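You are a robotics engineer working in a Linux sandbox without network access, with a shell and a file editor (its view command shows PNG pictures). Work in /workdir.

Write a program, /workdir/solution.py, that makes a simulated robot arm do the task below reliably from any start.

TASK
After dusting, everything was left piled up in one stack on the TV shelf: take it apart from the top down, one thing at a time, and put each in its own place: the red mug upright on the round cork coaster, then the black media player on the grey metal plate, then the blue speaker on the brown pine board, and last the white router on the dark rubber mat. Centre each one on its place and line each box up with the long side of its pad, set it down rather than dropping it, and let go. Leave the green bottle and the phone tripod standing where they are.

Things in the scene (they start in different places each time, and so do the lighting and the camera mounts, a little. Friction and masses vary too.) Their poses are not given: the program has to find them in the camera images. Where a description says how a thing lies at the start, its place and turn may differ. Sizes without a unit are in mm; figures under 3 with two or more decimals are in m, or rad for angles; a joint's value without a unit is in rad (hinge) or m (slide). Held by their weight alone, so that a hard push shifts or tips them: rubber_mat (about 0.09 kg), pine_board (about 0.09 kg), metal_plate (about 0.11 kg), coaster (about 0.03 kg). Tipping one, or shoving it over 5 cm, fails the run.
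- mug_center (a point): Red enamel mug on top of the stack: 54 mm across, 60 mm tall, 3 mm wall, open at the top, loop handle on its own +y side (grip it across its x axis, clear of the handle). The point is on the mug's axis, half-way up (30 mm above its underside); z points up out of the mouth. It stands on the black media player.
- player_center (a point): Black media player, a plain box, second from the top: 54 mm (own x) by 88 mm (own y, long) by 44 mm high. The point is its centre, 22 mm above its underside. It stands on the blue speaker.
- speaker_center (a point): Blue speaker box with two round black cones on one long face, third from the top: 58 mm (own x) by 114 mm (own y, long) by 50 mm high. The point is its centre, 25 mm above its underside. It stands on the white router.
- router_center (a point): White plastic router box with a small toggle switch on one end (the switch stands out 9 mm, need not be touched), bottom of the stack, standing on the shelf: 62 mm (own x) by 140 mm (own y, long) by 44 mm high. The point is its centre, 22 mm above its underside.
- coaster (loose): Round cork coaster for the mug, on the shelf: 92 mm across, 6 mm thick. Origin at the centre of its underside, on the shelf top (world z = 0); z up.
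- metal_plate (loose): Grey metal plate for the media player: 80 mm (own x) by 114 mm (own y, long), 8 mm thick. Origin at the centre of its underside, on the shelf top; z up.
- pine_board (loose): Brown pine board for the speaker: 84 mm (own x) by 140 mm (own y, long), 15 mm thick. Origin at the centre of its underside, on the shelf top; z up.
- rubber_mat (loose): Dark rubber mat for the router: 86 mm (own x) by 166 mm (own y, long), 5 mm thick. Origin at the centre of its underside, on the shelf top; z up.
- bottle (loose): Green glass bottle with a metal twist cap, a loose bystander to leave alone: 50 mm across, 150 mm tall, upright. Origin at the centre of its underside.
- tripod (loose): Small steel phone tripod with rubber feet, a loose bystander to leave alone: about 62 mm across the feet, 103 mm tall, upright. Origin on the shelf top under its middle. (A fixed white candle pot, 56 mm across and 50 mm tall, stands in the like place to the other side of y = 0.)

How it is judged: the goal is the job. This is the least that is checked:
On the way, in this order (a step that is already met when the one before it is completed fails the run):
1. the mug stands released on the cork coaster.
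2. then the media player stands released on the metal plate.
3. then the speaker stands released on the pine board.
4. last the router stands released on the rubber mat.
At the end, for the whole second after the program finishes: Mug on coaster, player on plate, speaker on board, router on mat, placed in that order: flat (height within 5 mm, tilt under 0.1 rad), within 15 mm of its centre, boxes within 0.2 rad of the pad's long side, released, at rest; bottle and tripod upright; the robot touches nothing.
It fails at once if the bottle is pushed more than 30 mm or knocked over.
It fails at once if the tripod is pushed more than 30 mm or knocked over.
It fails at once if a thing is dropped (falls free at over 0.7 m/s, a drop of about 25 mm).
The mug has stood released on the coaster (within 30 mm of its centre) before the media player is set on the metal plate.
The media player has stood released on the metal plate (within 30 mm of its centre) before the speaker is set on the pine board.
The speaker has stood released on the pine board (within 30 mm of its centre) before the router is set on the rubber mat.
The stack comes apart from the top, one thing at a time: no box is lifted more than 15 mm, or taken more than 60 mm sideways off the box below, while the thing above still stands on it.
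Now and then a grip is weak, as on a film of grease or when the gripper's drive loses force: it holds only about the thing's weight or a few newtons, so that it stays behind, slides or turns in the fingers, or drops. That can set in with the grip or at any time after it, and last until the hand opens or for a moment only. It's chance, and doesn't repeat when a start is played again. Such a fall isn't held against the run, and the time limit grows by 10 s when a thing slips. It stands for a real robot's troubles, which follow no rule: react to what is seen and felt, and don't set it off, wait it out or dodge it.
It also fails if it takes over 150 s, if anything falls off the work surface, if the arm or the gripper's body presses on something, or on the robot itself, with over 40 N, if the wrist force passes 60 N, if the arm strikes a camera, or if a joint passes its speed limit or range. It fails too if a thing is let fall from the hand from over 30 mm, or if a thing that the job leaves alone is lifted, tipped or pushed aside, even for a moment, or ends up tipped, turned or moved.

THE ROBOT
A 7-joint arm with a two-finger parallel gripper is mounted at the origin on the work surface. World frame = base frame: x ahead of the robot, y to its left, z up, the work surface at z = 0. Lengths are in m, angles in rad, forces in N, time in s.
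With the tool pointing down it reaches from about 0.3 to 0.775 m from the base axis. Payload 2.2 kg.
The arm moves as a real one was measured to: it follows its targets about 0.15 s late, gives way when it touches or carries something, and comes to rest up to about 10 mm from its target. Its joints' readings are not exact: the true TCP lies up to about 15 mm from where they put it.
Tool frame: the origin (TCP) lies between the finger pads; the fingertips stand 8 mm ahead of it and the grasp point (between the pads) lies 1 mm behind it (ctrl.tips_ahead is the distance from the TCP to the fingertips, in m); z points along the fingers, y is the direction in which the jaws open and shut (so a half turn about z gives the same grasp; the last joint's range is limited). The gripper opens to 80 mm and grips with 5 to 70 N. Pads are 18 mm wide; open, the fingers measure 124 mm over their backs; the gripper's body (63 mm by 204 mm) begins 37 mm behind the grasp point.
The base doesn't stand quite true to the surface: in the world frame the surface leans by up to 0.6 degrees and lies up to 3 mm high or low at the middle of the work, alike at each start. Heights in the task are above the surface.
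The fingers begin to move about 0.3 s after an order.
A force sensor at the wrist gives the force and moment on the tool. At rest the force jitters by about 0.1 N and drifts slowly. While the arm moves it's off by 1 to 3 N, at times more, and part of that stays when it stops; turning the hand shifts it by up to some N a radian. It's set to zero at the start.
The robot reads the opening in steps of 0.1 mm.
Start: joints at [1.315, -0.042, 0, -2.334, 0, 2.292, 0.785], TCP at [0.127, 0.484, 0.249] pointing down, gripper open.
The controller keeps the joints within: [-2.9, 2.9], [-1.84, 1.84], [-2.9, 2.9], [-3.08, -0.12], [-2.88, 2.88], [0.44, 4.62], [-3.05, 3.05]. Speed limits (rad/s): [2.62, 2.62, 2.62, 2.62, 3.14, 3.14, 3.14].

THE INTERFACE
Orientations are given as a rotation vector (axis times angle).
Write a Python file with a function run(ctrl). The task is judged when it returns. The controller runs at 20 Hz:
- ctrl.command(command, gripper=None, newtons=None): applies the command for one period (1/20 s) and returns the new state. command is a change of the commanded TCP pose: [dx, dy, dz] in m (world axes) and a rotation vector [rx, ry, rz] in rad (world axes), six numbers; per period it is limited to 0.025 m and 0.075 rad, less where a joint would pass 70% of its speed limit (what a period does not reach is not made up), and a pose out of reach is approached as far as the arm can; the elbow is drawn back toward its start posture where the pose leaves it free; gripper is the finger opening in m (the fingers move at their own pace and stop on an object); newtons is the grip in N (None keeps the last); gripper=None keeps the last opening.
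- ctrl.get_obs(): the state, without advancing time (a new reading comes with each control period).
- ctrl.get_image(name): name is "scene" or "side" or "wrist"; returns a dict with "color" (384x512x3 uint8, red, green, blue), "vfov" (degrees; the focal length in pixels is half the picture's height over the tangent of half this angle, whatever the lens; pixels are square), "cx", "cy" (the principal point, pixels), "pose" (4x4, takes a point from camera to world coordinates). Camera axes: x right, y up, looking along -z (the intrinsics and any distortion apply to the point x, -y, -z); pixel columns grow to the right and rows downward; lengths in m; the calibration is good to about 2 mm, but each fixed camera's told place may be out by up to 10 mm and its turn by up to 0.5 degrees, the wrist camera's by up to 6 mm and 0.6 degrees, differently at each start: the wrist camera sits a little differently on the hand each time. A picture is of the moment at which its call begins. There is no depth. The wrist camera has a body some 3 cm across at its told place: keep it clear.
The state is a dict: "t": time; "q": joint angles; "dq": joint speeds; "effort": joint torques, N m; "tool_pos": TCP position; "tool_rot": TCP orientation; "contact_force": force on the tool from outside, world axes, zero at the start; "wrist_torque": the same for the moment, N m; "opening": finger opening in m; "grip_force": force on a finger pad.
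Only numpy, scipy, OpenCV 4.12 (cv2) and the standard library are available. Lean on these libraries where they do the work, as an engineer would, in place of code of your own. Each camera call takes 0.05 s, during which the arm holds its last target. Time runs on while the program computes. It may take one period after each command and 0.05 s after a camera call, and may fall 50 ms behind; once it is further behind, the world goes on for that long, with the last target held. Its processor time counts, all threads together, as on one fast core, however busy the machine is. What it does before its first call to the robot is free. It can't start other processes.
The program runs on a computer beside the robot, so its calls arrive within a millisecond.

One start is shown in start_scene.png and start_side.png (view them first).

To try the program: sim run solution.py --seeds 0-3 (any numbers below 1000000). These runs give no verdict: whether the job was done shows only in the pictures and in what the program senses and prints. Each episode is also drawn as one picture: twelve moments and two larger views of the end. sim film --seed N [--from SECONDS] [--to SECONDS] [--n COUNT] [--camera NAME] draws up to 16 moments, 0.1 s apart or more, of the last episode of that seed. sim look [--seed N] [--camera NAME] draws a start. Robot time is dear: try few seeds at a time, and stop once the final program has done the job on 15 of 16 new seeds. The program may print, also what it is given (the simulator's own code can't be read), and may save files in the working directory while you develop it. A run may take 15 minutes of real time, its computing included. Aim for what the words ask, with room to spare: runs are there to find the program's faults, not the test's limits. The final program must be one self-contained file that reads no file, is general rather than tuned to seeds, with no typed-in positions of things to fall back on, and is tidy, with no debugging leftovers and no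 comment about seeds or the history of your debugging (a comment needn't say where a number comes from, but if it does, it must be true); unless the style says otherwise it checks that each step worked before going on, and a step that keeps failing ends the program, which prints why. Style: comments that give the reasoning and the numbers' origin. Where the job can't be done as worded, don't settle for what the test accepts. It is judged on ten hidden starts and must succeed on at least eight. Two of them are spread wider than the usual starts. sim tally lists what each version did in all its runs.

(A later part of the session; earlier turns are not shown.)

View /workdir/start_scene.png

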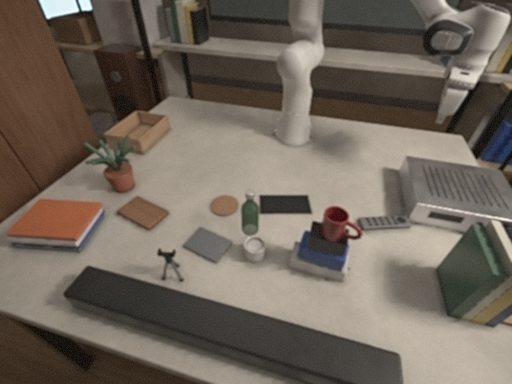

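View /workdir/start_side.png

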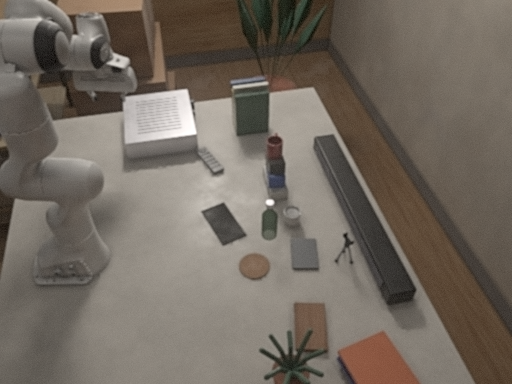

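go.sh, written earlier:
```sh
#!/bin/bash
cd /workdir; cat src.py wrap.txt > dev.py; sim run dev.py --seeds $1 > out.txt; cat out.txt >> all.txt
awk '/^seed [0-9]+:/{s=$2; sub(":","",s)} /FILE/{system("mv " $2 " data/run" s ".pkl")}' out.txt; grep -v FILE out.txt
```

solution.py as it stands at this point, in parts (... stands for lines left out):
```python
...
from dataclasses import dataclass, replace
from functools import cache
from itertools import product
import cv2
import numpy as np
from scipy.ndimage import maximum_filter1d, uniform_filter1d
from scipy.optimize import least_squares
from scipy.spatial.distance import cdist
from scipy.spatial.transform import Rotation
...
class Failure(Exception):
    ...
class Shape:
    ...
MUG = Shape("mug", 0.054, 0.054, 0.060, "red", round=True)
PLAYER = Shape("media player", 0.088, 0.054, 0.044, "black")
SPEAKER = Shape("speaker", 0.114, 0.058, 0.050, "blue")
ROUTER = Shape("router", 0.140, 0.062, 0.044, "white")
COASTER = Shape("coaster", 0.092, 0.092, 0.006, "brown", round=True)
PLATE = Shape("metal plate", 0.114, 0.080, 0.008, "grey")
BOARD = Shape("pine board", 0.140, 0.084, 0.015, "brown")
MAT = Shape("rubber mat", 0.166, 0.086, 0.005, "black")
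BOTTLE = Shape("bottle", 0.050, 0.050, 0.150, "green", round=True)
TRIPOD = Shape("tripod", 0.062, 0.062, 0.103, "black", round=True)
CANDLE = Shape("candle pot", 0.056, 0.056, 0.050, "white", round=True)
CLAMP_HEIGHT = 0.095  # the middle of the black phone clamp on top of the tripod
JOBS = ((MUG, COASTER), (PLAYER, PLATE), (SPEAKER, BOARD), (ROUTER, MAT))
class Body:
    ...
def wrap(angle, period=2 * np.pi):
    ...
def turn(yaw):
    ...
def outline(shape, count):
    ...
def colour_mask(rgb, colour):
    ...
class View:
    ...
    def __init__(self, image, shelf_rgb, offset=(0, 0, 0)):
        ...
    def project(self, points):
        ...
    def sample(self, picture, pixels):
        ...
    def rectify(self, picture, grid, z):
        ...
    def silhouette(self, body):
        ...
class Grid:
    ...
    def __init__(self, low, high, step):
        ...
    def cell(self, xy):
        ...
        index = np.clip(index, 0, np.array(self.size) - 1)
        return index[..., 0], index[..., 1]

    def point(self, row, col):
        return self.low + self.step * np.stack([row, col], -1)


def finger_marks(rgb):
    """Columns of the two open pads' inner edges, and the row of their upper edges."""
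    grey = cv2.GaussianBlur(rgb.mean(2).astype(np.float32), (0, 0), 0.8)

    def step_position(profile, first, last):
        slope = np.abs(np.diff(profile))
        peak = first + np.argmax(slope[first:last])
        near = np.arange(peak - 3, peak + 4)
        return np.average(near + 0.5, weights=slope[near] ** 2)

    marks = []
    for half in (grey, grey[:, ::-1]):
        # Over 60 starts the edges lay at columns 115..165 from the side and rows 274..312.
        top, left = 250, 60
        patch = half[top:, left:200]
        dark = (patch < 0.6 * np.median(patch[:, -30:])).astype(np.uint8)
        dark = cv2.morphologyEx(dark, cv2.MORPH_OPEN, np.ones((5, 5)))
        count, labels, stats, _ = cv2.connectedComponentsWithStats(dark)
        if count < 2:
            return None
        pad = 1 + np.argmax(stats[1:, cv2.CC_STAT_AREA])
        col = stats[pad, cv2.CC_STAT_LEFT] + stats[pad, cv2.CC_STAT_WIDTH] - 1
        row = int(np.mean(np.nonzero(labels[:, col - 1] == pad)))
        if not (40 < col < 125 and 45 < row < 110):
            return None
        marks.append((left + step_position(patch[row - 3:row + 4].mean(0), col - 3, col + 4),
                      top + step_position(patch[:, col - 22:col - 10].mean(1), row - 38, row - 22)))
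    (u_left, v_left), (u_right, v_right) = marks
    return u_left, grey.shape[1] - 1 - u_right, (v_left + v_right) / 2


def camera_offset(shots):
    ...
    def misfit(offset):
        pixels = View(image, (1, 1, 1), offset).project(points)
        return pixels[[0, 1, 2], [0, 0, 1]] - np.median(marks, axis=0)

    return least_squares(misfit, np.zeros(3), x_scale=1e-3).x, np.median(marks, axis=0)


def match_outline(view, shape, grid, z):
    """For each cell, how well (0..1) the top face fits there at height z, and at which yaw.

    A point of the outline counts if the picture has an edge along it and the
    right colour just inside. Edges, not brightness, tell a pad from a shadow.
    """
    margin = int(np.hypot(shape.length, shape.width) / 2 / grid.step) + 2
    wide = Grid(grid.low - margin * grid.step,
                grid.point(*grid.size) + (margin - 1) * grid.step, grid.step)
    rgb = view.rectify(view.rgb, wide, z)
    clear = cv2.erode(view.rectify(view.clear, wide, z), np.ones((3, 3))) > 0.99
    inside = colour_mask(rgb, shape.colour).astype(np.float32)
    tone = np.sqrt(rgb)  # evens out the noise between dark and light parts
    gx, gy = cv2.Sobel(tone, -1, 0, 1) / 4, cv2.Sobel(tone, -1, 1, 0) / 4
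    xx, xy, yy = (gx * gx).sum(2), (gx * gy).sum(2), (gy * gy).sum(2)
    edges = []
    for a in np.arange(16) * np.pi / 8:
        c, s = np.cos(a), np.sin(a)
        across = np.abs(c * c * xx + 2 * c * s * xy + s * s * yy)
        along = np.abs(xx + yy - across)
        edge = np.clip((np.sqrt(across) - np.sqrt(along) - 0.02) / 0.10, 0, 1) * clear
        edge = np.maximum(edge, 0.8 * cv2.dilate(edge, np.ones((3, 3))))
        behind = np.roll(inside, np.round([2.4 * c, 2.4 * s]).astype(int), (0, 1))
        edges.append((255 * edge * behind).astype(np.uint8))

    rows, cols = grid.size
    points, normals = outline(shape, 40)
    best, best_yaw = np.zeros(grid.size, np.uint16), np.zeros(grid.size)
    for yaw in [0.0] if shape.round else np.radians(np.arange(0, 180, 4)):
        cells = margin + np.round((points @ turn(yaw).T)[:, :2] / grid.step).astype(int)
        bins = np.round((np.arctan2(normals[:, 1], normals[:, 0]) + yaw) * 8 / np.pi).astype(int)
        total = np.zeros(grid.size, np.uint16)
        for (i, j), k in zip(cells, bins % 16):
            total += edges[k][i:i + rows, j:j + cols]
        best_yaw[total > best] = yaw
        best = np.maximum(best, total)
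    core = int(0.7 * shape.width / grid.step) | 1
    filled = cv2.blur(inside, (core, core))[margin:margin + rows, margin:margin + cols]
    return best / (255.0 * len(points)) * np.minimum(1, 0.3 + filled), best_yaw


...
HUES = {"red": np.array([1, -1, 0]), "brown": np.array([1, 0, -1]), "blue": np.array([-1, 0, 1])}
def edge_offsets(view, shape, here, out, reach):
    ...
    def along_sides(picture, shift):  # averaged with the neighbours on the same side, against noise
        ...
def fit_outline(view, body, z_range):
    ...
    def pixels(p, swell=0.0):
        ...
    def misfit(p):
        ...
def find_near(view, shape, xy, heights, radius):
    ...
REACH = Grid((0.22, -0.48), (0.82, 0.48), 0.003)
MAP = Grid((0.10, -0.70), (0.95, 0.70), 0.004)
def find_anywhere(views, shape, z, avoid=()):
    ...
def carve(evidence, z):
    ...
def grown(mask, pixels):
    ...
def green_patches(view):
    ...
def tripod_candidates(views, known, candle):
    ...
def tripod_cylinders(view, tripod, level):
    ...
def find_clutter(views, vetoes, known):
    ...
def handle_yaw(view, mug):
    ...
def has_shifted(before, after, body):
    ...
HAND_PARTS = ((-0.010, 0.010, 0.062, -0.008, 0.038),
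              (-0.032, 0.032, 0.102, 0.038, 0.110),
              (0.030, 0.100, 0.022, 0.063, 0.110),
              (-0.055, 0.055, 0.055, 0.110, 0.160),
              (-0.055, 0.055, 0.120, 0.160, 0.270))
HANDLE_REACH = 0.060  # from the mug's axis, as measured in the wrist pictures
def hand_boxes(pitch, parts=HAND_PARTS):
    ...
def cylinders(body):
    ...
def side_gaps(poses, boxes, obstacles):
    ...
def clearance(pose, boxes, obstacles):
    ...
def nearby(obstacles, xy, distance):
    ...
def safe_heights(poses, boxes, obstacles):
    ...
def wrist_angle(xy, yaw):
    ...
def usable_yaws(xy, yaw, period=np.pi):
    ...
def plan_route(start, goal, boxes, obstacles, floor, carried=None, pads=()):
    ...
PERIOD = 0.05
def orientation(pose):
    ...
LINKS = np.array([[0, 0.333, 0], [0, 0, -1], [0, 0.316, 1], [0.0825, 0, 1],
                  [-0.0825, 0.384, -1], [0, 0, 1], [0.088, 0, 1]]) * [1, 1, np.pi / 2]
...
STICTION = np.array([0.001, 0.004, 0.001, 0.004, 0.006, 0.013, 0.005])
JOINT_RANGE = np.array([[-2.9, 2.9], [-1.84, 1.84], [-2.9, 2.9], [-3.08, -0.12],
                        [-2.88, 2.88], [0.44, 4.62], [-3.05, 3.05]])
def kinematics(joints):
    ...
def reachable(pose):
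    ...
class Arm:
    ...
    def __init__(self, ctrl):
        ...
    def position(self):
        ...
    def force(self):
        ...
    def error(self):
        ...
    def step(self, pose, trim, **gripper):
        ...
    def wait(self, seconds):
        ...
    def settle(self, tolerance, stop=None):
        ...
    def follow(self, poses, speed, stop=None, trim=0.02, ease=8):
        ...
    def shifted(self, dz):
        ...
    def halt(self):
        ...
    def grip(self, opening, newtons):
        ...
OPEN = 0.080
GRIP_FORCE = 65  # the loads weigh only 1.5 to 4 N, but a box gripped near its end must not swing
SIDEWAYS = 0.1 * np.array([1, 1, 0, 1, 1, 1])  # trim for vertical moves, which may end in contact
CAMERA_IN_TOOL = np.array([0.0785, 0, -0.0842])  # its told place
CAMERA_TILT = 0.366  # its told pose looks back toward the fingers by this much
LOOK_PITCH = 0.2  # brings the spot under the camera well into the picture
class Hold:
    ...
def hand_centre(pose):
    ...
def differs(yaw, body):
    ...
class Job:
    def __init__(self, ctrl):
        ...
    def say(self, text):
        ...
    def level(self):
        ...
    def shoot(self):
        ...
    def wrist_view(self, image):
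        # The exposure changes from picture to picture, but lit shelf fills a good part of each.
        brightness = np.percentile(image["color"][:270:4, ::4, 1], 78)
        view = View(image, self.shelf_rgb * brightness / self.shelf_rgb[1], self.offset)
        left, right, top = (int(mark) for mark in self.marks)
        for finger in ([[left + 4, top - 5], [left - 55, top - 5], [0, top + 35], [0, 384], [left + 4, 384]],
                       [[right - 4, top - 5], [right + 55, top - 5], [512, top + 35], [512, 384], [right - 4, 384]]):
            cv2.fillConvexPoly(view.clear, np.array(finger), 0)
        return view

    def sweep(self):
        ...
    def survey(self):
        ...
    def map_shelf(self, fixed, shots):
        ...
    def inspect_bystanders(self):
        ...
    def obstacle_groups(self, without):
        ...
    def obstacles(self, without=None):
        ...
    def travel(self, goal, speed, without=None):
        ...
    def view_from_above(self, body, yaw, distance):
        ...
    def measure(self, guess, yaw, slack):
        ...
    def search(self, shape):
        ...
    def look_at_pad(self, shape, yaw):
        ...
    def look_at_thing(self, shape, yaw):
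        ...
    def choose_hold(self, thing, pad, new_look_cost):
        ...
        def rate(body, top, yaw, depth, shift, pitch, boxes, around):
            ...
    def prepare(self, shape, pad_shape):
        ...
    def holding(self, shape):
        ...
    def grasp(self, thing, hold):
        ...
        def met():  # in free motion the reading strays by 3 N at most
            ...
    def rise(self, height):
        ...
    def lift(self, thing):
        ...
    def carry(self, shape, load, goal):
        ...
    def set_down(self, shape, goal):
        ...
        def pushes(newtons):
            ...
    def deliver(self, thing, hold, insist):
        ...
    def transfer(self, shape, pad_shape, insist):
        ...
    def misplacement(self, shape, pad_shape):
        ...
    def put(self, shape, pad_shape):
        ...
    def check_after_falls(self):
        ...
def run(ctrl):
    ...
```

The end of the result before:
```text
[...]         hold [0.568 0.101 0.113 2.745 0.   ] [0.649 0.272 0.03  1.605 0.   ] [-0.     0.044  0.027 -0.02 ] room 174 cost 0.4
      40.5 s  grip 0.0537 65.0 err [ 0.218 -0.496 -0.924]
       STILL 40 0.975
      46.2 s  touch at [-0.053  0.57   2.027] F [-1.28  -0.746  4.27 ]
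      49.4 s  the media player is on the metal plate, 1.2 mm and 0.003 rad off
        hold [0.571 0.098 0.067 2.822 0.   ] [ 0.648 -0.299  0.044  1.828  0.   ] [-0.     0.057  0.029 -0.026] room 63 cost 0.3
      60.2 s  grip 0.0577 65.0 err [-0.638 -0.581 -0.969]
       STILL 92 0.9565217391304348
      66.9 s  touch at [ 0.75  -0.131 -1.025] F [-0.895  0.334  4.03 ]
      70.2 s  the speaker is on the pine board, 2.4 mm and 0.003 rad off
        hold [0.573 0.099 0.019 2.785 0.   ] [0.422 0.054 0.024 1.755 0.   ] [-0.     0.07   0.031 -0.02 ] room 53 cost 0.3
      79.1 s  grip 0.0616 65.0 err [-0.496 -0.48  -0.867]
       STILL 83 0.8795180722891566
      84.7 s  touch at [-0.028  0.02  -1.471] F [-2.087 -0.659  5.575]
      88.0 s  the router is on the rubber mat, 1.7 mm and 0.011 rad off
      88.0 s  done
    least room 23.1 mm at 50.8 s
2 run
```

```bash
cd /workdir && sim run solution.py --seeds 40-43 | tee f1.txt; sim tally | tail -3
```

```text
seed 40: ran (79.39 s, 2.54 s of it while the program computed)
  peaks (forces smoothed over 0.04 s; joint_speed as a share of its limit): {'wrist_N': 6.24, 'joint_speed': 0.61}
  printed:
      28.3 s  the mug is on the coaster, 2.2 mm and 0.000 rad off
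      43.6 s  the media player is on the metal plate, 2.5 mm and 0.009 rad off
      62.3 s  the speaker is on the pine board, 1.1 mm and 0.005 rad off
      78.0 s  the router is on the rubber mat, 2.5 mm and 0.001 rad off
      78.0 s  done
seed 41: ran (86.93 s, 2.02 s of it while the program computed)
  peaks (forces smoothed over 0.04 s; joint_speed as a share of its limit): {'wrist_N': 5.87, 'joint_speed': 0.63}
  printed:
      33.0 s  the mug is on the coaster, 1.7 mm and 0.000 rad off
      52.7 s  the media player is on the metal plate, 5.0 mm and 0.020 rad off
      68.4 s  the speaker is on the pine board, 1.0 mm and 0.003 rad off
      85.6 s  the router is on the rubber mat, 3.1 mm and 0.007 rad off
      85.6 s  done
seed 42: ran (90.14 s, 2.74 s of it while the program computed)
  peaks (forces smoothed over 0.04 s; joint_speed as a share of its limit): {'wrist_N': 11.8, 'joint_speed': 0.54}
  printed:
      29.1 s  the mug is on the coaster, 3.0 mm and 0.000 rad off
      49.6 s  the media player is on the metal plate, 4.6 mm and 0.007 rad off
      69.1 s  the speaker is on the pine board, 2.4 mm and 0.005 rad off
      88.8 s  the router is on the rubber mat, 3.5 mm and 0.001 rad off
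      88.8 s  done
seed 43: ran (88.6 s, 2.45 s of it while the program computed)
  peaks (forces smoothed over 0.04 s; joint_speed as a share of its limit): {'wrist_N': 6.25, 'joint_speed': 0.56}
  printed:
      31.0 s  the mug is on the coaster, 0.9 mm and 0.000 rad off
      49.6 s  the media player is on the metal plate, 1.8 mm and 0.003 rad off
      67.4 s  the speaker is on the pine board, 2.6 mm and 0.006 rad off
      87.2 s  the router is on the rubber mat, 1.0 mm and 0.003 rad off
      87.2 s  done
seed 40 drawn, picture: /workdir/pics/film_55_40.png
seed 41 drawn, picture: /workdir/pics/film_55_41.png
seed 42 drawn, picture: /workdir/pics/film_55_42.png
seed 43 drawn, picture: /workdir/pics/film_55_43.png
4 run
version 10, dev.py: 4 runs, on seeds 15-16,18,27; peak wrist force 7 N, highest fall 0 mm, largest shift of a thing to be left alone 0 mm
version 11, dev.py: 2 runs, on seeds 15,25; peak wrist force 6 N, highest fall 0 mm, largest shift of a thing to be left alone 0 mm
version 12, solution.py as it stands: 4 runs, on seeds 40-43; peak wrist force 12 N, highest fall 0 mm, largest shift of a thing to be left alone 0 mm
```

View /workdir/pics/film_55_42.png

```bash
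cd /workdir && sim run solution.py --seeds 44-47 | tee f2.txt; sim tally | tail -1
```

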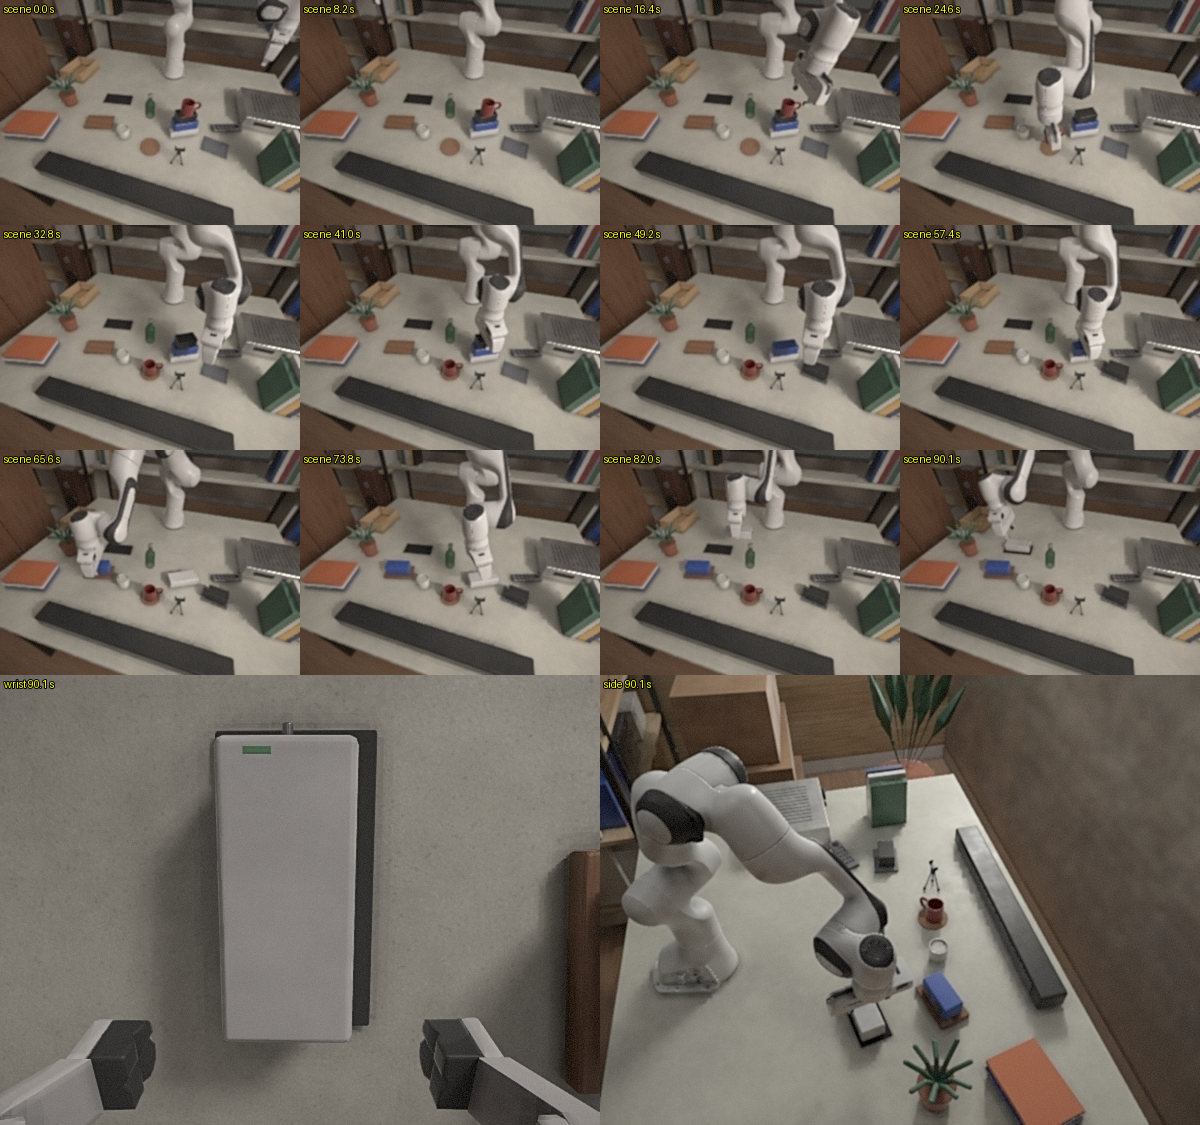

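```text
seed 44: ran (93.9 s, 2.0 s of it while the program computed)
  peaks (forces smoothed over 0.04 s; joint_speed as a share of its limit): {'wrist_N': 7.26, 'joint_speed': 0.69}
  printed:
      21.7 s  the mug stayed behind
      40.4 s  the mug is on the coaster, 1.4 mm and 0.000 rad off
      57.6 s  the media player is on the metal plate, 3.9 mm and 0.000 rad off
      74.2 s  the speaker is on the pine board, 2.2 mm and 0.009 rad off
      88.0 s  the router touched down early; seating it
      92.5 s  the router is on the rubber mat, 3.0 mm and 0.001 rad off
      92.5 s  done
seed 45: ran (86.08 s, 2.53 s of it while the program computed)
  peaks (forces smoothed over 0.04 s; joint_speed as a share of its limit): {'wrist_N': 5.62, 'joint_speed': 0.66}
  printed:
      28.9 s  the mug is on the coaster, 1.1 mm and 0.000 rad off
      47.5 s  the media player is on the metal plate, 2.2 mm and 0.005 rad off
      67.0 s  the speaker is on the pine board, 2.1 mm and 0.003 rad off
      84.7 s  the router is on the rubber mat, 3.7 mm and 0.014 rad off
      84.7 s  done
seed 46: ran (83.06 s, 2.46 s of it while the program computed)
  peaks (forces smoothed over 0.04 s; joint_speed as a share of its limit): {'wrist_N': 5.12, 'joint_speed': 0.7}
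  printed:
      28.6 s  the mug is on the coaster, 1.7 mm and 0.000 rad off
      45.3 s  the media player is on the metal plate, 2.8 mm and 0.009 rad off
      62.3 s  the speaker is on the pine board, 3.3 mm and 0.003 rad off
      81.7 s  the router is on the rubber mat, 1.2 mm and 0.008 rad off
      81.7 s  done
seed 47: ran (8.25 s)
  peaks (forces smoothed over 0.04 s; joint_speed as a share of its limit): {'wrist_N': 2.36, 'joint_speed': 0.3}
  printed:
       6.9 s  giving up: the wrist camera does not show the fingers
seed 44 drawn, picture: /workdir/pics/film_59_44.png
seed 45 drawn, picture: /workdir/pics/film_59_45.png
seed 46 drawn, picture: /workdir/pics/film_59_46.png
seed 47 drawn, picture: /workdir/pics/film_59_47.png
4 run
version 12, solution.py as it stands: 8 runs, on seeds 40-47; peak wrist force 12 N, highest fall 0 mm, largest shift of a thing to be left alone 0 mm
```

```bash
cd /workdir && ./go.sh 47 survonly.py | tail -4; python3 - <<'E'
import pickle,cv2,numpy as np
D=pickle.load(open('data/run47.pkl','rb'))
ims=[im['color'] for n,im,o in D['img'] if n=='wrist'][:5]
ims.append(ims[0]*0)
cv2.imwrite('m.png',np.vstack([np.hstack(ims[:3]),np.hstack(ims[3:])])[...,::-1])
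E
```

View /workdir/m.png

```text
  printed:
       6.9 s  giving up: the wrist camera does not show the fingers
seed 47 drawn, picture: /workdir/pics/film_60_47.png
1 run
```

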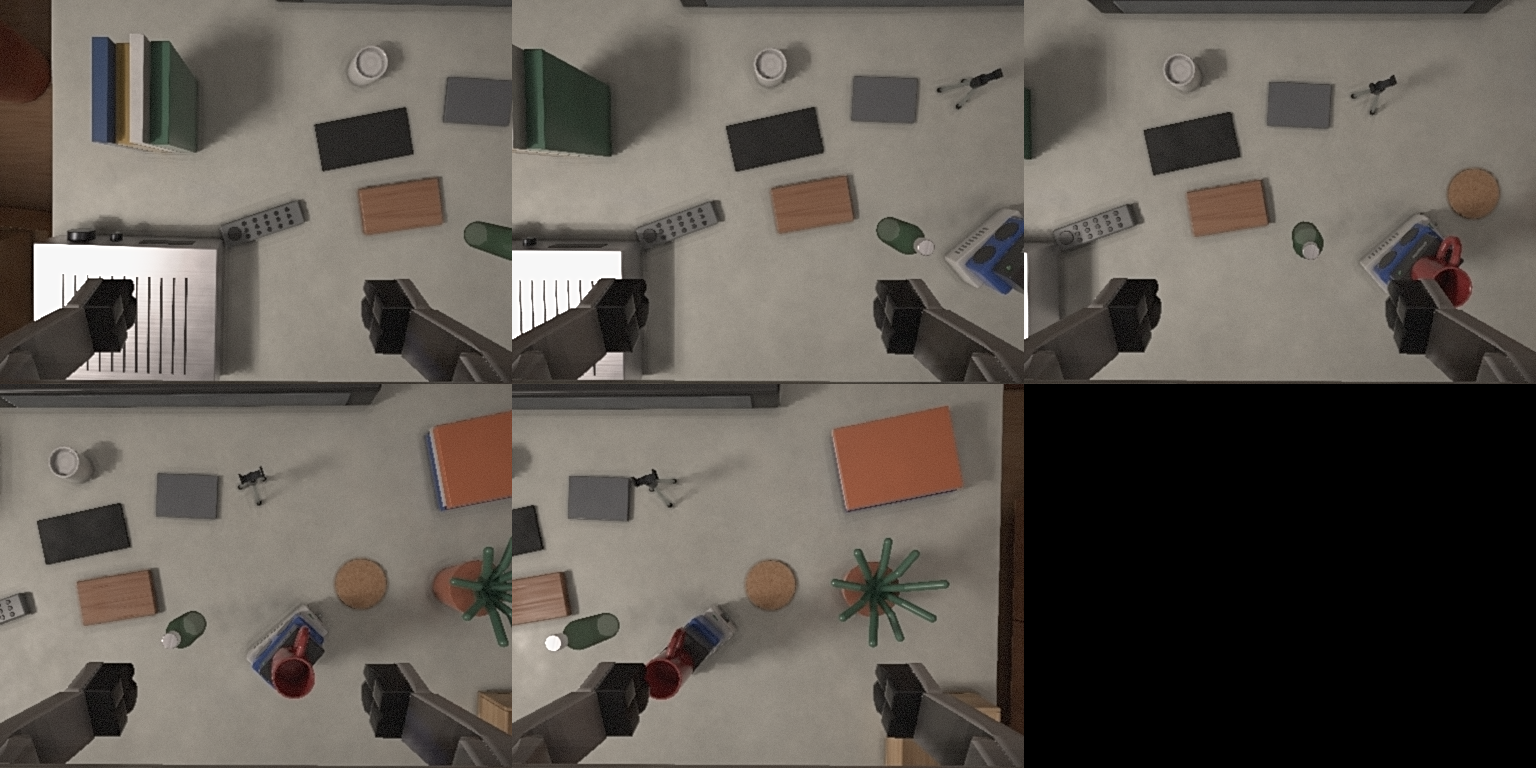

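```bash
cd /workdir && python3 - <<'E'
import pickle,cv2,numpy as np
D=pickle.load(open('data/run47.pkl','rb'))
ims=[im['color'] for n,im,o in D['img'] if n=='wrist'][:5]
print(ims[3][370:,250,1])
for im in ims:
  grey=cv2.GaussianBlur(im.mean(2).astype(np.float32),(0,0),.8)
  for half in (grey,grey[:,::-1]):
    patch=half[250:,60:200]
    dark=(patch<.6*np.median(patch[:,-30:])).astype(np.uint8)
    dark=cv2.morphologyEx(dark,cv2.MORPH_OPEN,np.ones((5,5)))
    print(cv2.connectedComponentsWithStats(dark)[2][1:].tolist())
E
ls data | wc -l; ls data | head -70 | tr '\n' ' '; grep -n "marks" *.py | grep -v -e ^src -e ^solution -e ^dev | head
```

```text
[127 131 128 129 128 129 127 130 131 132 120  79  59  60]
[[0, 29, 140, 105, 5758]]
[[0, 29, 50, 51, 673], [0, 30, 90, 104, 5549]]
[[0, 0, 140, 134, 10003]]
[[49, 0, 14, 4, 53], [0, 29, 50, 51, 666], [0, 30, 90, 104, 5501]]
[[0, 0, 140, 134, 6138]]
[[0, 0, 97, 134, 9044]]
[[120, 0, 19, 13, 182], [0, 28, 140, 106, 5736]]
[[128, 0, 12, 30, 302], [0, 30, 90, 104, 5434], [27, 32, 19, 24, 195], [0, 57, 29, 22, 284]]
[[0, 0, 35, 15, 408], [0, 0, 140, 134, 8035]]
[[87, 0, 7, 8, 54], [0, 30, 90, 104, 5846], [27, 34, 17, 21, 160], [0, 53, 27, 25, 449]]
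44
probe_17992189661.pkl probe_17992189663.pkl run10.pkl run11.pkl run12.pkl run13.pkl run14.pkl run15.pkl run16.pkl run17.pkl run18.pkl run19.pkl run2.pkl run20.pkl run21.pkl run22.pkl run23.pkl run24.pkl run25.pkl run26.pkl run27.pkl run28.pkl run29.pkl run3.pkl run30.pkl run31.pkl run32.pkl run33.pkl run34.pkl run35.pkl run4.pkl run47.pkl run5.pkl run6.pkl run7.pkl run8.pkl run9.pkl s2.pkl s3.pkl s4.pkl s5.pkl s6.pkl s7.pkl w fing.py:2:def marks(rgb):
fing.py:20:A=np.array([marks(cv2.imread(f)) for f in sorted(glob.glob('data/w/*'))])
fing.py:24:    for k in (2,4): print(f,np.array(marks(D['img'][k][1]['color'])),D['img'][k][2]['opening'])
```

```bash
cd /workdir && cp src.py old_src.py && python3 - <<'E'
s=open('src.py').read()
a=s.index('def finger_marks'); b=s.index('def match_outline')
s=s[:a]+'''def finger_mark(rgb):
    """The column of the left pad's inner edge and the row of its upper edge; None if unclear."""
    grey = cv2.GaussianBlur(rgb.mean(2).astype(np.float32), (0, 0), 0.8)

    def step_position(profile, first, last):
        slope = np.abs(np.diff(profile))
        peak = first + np.argmax(slope[first:last])
        near = np.arange(peak - 3, peak + 4)
        return np.average(near + 0.5, weights=slope[near] ** 2)

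    # Over 60 starts the edges lay at columns 115..165 from the side and rows 274..312.
    top, left = 250, 60
    patch = grey[top:HAND_ROW, left:200]
    dark = (patch < 0.6 * np.median(patch[:, -30:])).astype(np.uint8)
    dark = cv2.morphologyEx(dark, cv2.MORPH_OPEN, np.ones((5, 5)))
    count, labels, stats, _ = cv2.connectedComponentsWithStats(dark)
    if count < 2:
        return None
    pad = 1 + np.argmax(stats[1:, cv2.CC_STAT_AREA])
    col = stats[pad, cv2.CC_STAT_LEFT] + stats[pad, cv2.CC_STAT_WIDTH] - 1
    row = int(np.mean(np.nonzero(labels[:, col - 1] == pad)))
    if not (40 < col < 125 and 45 < row < 110):
        return None
    return (left + step_position(patch[row - 3:row + 4].mean(0), col - 3, col + 4),
            top + step_position(patch[:, col - 22:col - 10].mean(1), row - 38, row - 22))


def camera_offset(shots):
    """How far the wrist camera sits from its told place, along its own axes, and where it sees the fingers.

    The told place is up to 6 mm out, too much for 9 mm of room each side of the
    router. The open fingers are in every picture and show the error directly.
    """
    sides = []
    for mirror in (1, -1):  # each finger by itself, as dark things behind it spoil some pictures
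        found = [m for m in (finger_mark(image["color"][:, ::mirror]) for image, _ in shots) if m]
        if not found:
            raise Failure("the wrist camera does not show the fingers")
        # The reading that agrees best with the others.
        sides.append(found[np.argmin(np.minimum(cdist(found, found), 3).sum(1))])
    (left, left_row), (right, right_row) = sides
    image, state = shots[0]
    marks = np.array([left, image["color"].shape[1] - 1 - right, (left_row + right_row) / 2])
    half = state["opening"] / 2
    # The marks in the tool frame, from their mean place in the pictures of 60 starts.
    points = np.array([[-0.0061, -half, 0.008], [-0.0061, half, 0.008], [0.0065, 0, 0.008]])
    points = Rotation.from_rotvec(state["tool_rot"]).apply(points) + state["tool_pos"]

    def misfit(offset):
        return View(image, (1, 1, 1), offset).project(points)[[0, 1, 2], [0, 0, 1]] - marks

    return least_squares(misfit, np.zeros(3), x_scale=1e-3).x, marks


'''+s[b:]
s=s.replace('''def finger_mark(rgb):''','''HAND_ROW = 368  # below this row of a wrist picture, the hand's dark body may come into view


def finger_mark(rgb):''')
s=s.replace('''            cv2.fillConvexPoly(view.clear, np.array(finger), 0)
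''','''            cv2.fillConvexPoly(view.clear, np.array(finger), 0)
        view.clear[HAND_ROW:] = 0
''')
open('src.py','w').write(s)
E
python3 - <<'E'
import pickle,glob,numpy as np,cv2,src,old_src
np.set_printoptions(precision=1,suppress=True,linewidth=200)
for n in list(range(7,36))+[47]:
    D=pickle.load(open(f'data/run{n}.pkl','rb'))
    sh=[(im,o) for k,im,o in D['img'] if k=='wrist'][:5]
    o,m=src.camera_offset(sh)
    try: oo,mm=old_src.camera_offset(sh)
    except Exception: oo,mm=o*np.nan,m
    good=[]
    for mi,ref in ((1,m[0]),(-1,511-m[1])):
        f=[src.finger_mark(i['color'][:,::mi]) for i,_ in sh]
        good.append(''.join('-' if x is None else 'o' if abs(x[0]-ref)<1 and abs(x[1]-m[2])<4 else 'X' for x in f))
    col=np.median([i['color'][340:,200:300,1].mean(1) for i,_ in sh],0)
    print(n,o*1e3,(o-oo)*1e3,m,good,'strip',(col<.7*col[0]).sum())
E
```

```text
7 [ 1.6  0.2 -1.9] [0. 0. 0.] [130.8 363.2 293.5] ['oXooo', 'ooooo'] strip 0
8 [ 2.2  1.7 -1.5] [-0. -0. -0.] [129.6 361.1 297.6] ['oXooo', 'ooooo'] strip 0
9 [-2.4  0.5 -2.2] [0.  0.  0.1] [142.  375.1 294.5] ['o--oo', '-oooo'] strip 0
10 [3.7 2.5 2.9] [0. 0. 0.] [130.  353.  295.6] ['XXooo', 'ooooo'] strip 0
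11 [-1.6  3.8  2.8] [ 0.  -0.  -0.1] [144.7 367.9 299.5] ['oXoo-', 'oo-oo'] strip 0
12 [ 0.4 -1.1 -5.2] [-0. -0.  0.] [130.9 370.1 292.6] ['o-ooo', 'ooooo'] strip 0
13 [-2.9  1.  -3.2] [0. 0. 0.] [142.5 377.5 296.9] ['ooooo', 'ooooo'] strip 0
14 [-1.5  2.7 -1.2] [-0. -0. -0.] [140.6 371.5 300.1] ['ooooo', 'ooooo'] strip 0
15 [ 5.4 -0.2 -4.4] [ 0. -0.  0.] [117.  354.5 294.5] ['o-ooo', 'ooooo'] strip 0
16 [ 1.1  3.7 -3.1] [-0. -0.  0.] [131.1 366.  305.1] ['X-ooo', 'ooooo'] strip 0
17 [ 1.2 -2.5 -5.4] [ 0. -0.  0.] [128.4 368.  288.5] ['oXooo', 'ooooo'] strip 0
18 [-0.8  4.3 -3.9] [ 0. -0. -0.] [135.9 372.3 307.9] ['o-ooX', 'ooooo'] strip 0
19 [ 3.   1.4 -0.3] [ 0. -0. -0.] [128.7 357.8 295.5] ['XXooo', 'ooooo'] strip 0
20 [-0.3  0.  -3.1] [ 0. -0. -0.] [135.  370.  294.1] ['oXooo', 'ooooo'] strip 0
21 [-0.  -1.5 -2.5] [0. 0. 0.] [134.9 368.6 289. ] ['oXooo', 'ooooo'] strip 0
22 [-0.7  1.5  1.5] [0.  0.  0.1] [141.  366.7 294.1] ['o-ooo', 'ooooo'] strip 0
23 [-0.5  2.3 -5.3] [0. 0. 0.] [133.3 372.8 303.2] ['oXooo', 'oo-oo'] strip 0
24 [ 4.4 -5.1 -0. ] [0. 0. 0.] [124.8 353.5 276.2] ['o-ooo', 'ooooo'] strip 2
25 [ 3.6  2.7 -0.6] [-0. -0. -0.] [126.6 356.3 299.7] ['oXooo', 'ooooo'] strip 0
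26 [ 1.1  4.6 -1.4] [-0. -0. -0.] [132.8 364.2 306. ] ['oXooo', 'ooooo'] strip 0
27 [-3.5 -0.9  1.3] [0. 0. 0.] [148.7 374.7 287.2] ['XXooo', 'ooooo'] strip 0
28 [ 2.7 -3.   0.9] [0. 0. 0.] [130.8 357.6 281.6] ['oXooo', 'ooooo'] strip 0
29 [-0.7  3.9 -2.5] [ 0. -0. -0.] [136.8 370.4 305.1] ['oXooo', 'ooooo'] strip 0
30 [-0.3  2.8  2.6] [0. 0. 0.] [140.9 364.5 297. ] ['ooooo', 'ooooo'] strip 0
31 [-4.  -3.  -2.2] [-0. -0.  0.] [146.9 379.9 284.1] ['oXooo', 'ooooo'] strip 0
32 [ 0.7  0.1 -3.5] [ 0. -0. -0.] [131.8 367.5 294.5] ['oXooo', 'ooooo'] strip 0
33 [-0.3 -5.6 -0.9] [ 0.  -0.  -0.1] [137.5 367.9 275.4] ['oXooo', 'ooooo'] strip 1
34 [ 2.6  3.7 -0.4] [ 0.1 -0.1 -0.2] [129.7 359.2 302.4] ['oXoo-', 'ooooo'] strip 0
35 [-1.3  2.3  4. ] [-0.  0. -0.] [144.8 365.9 294.3] ['oXooo', 'ooooo'] strip 0
47 [ 1.1 -3.5  2.3] [nan nan nan] [136.8 361.  279.1] ['oXoo-', 'oo-oo'] strip 3
```

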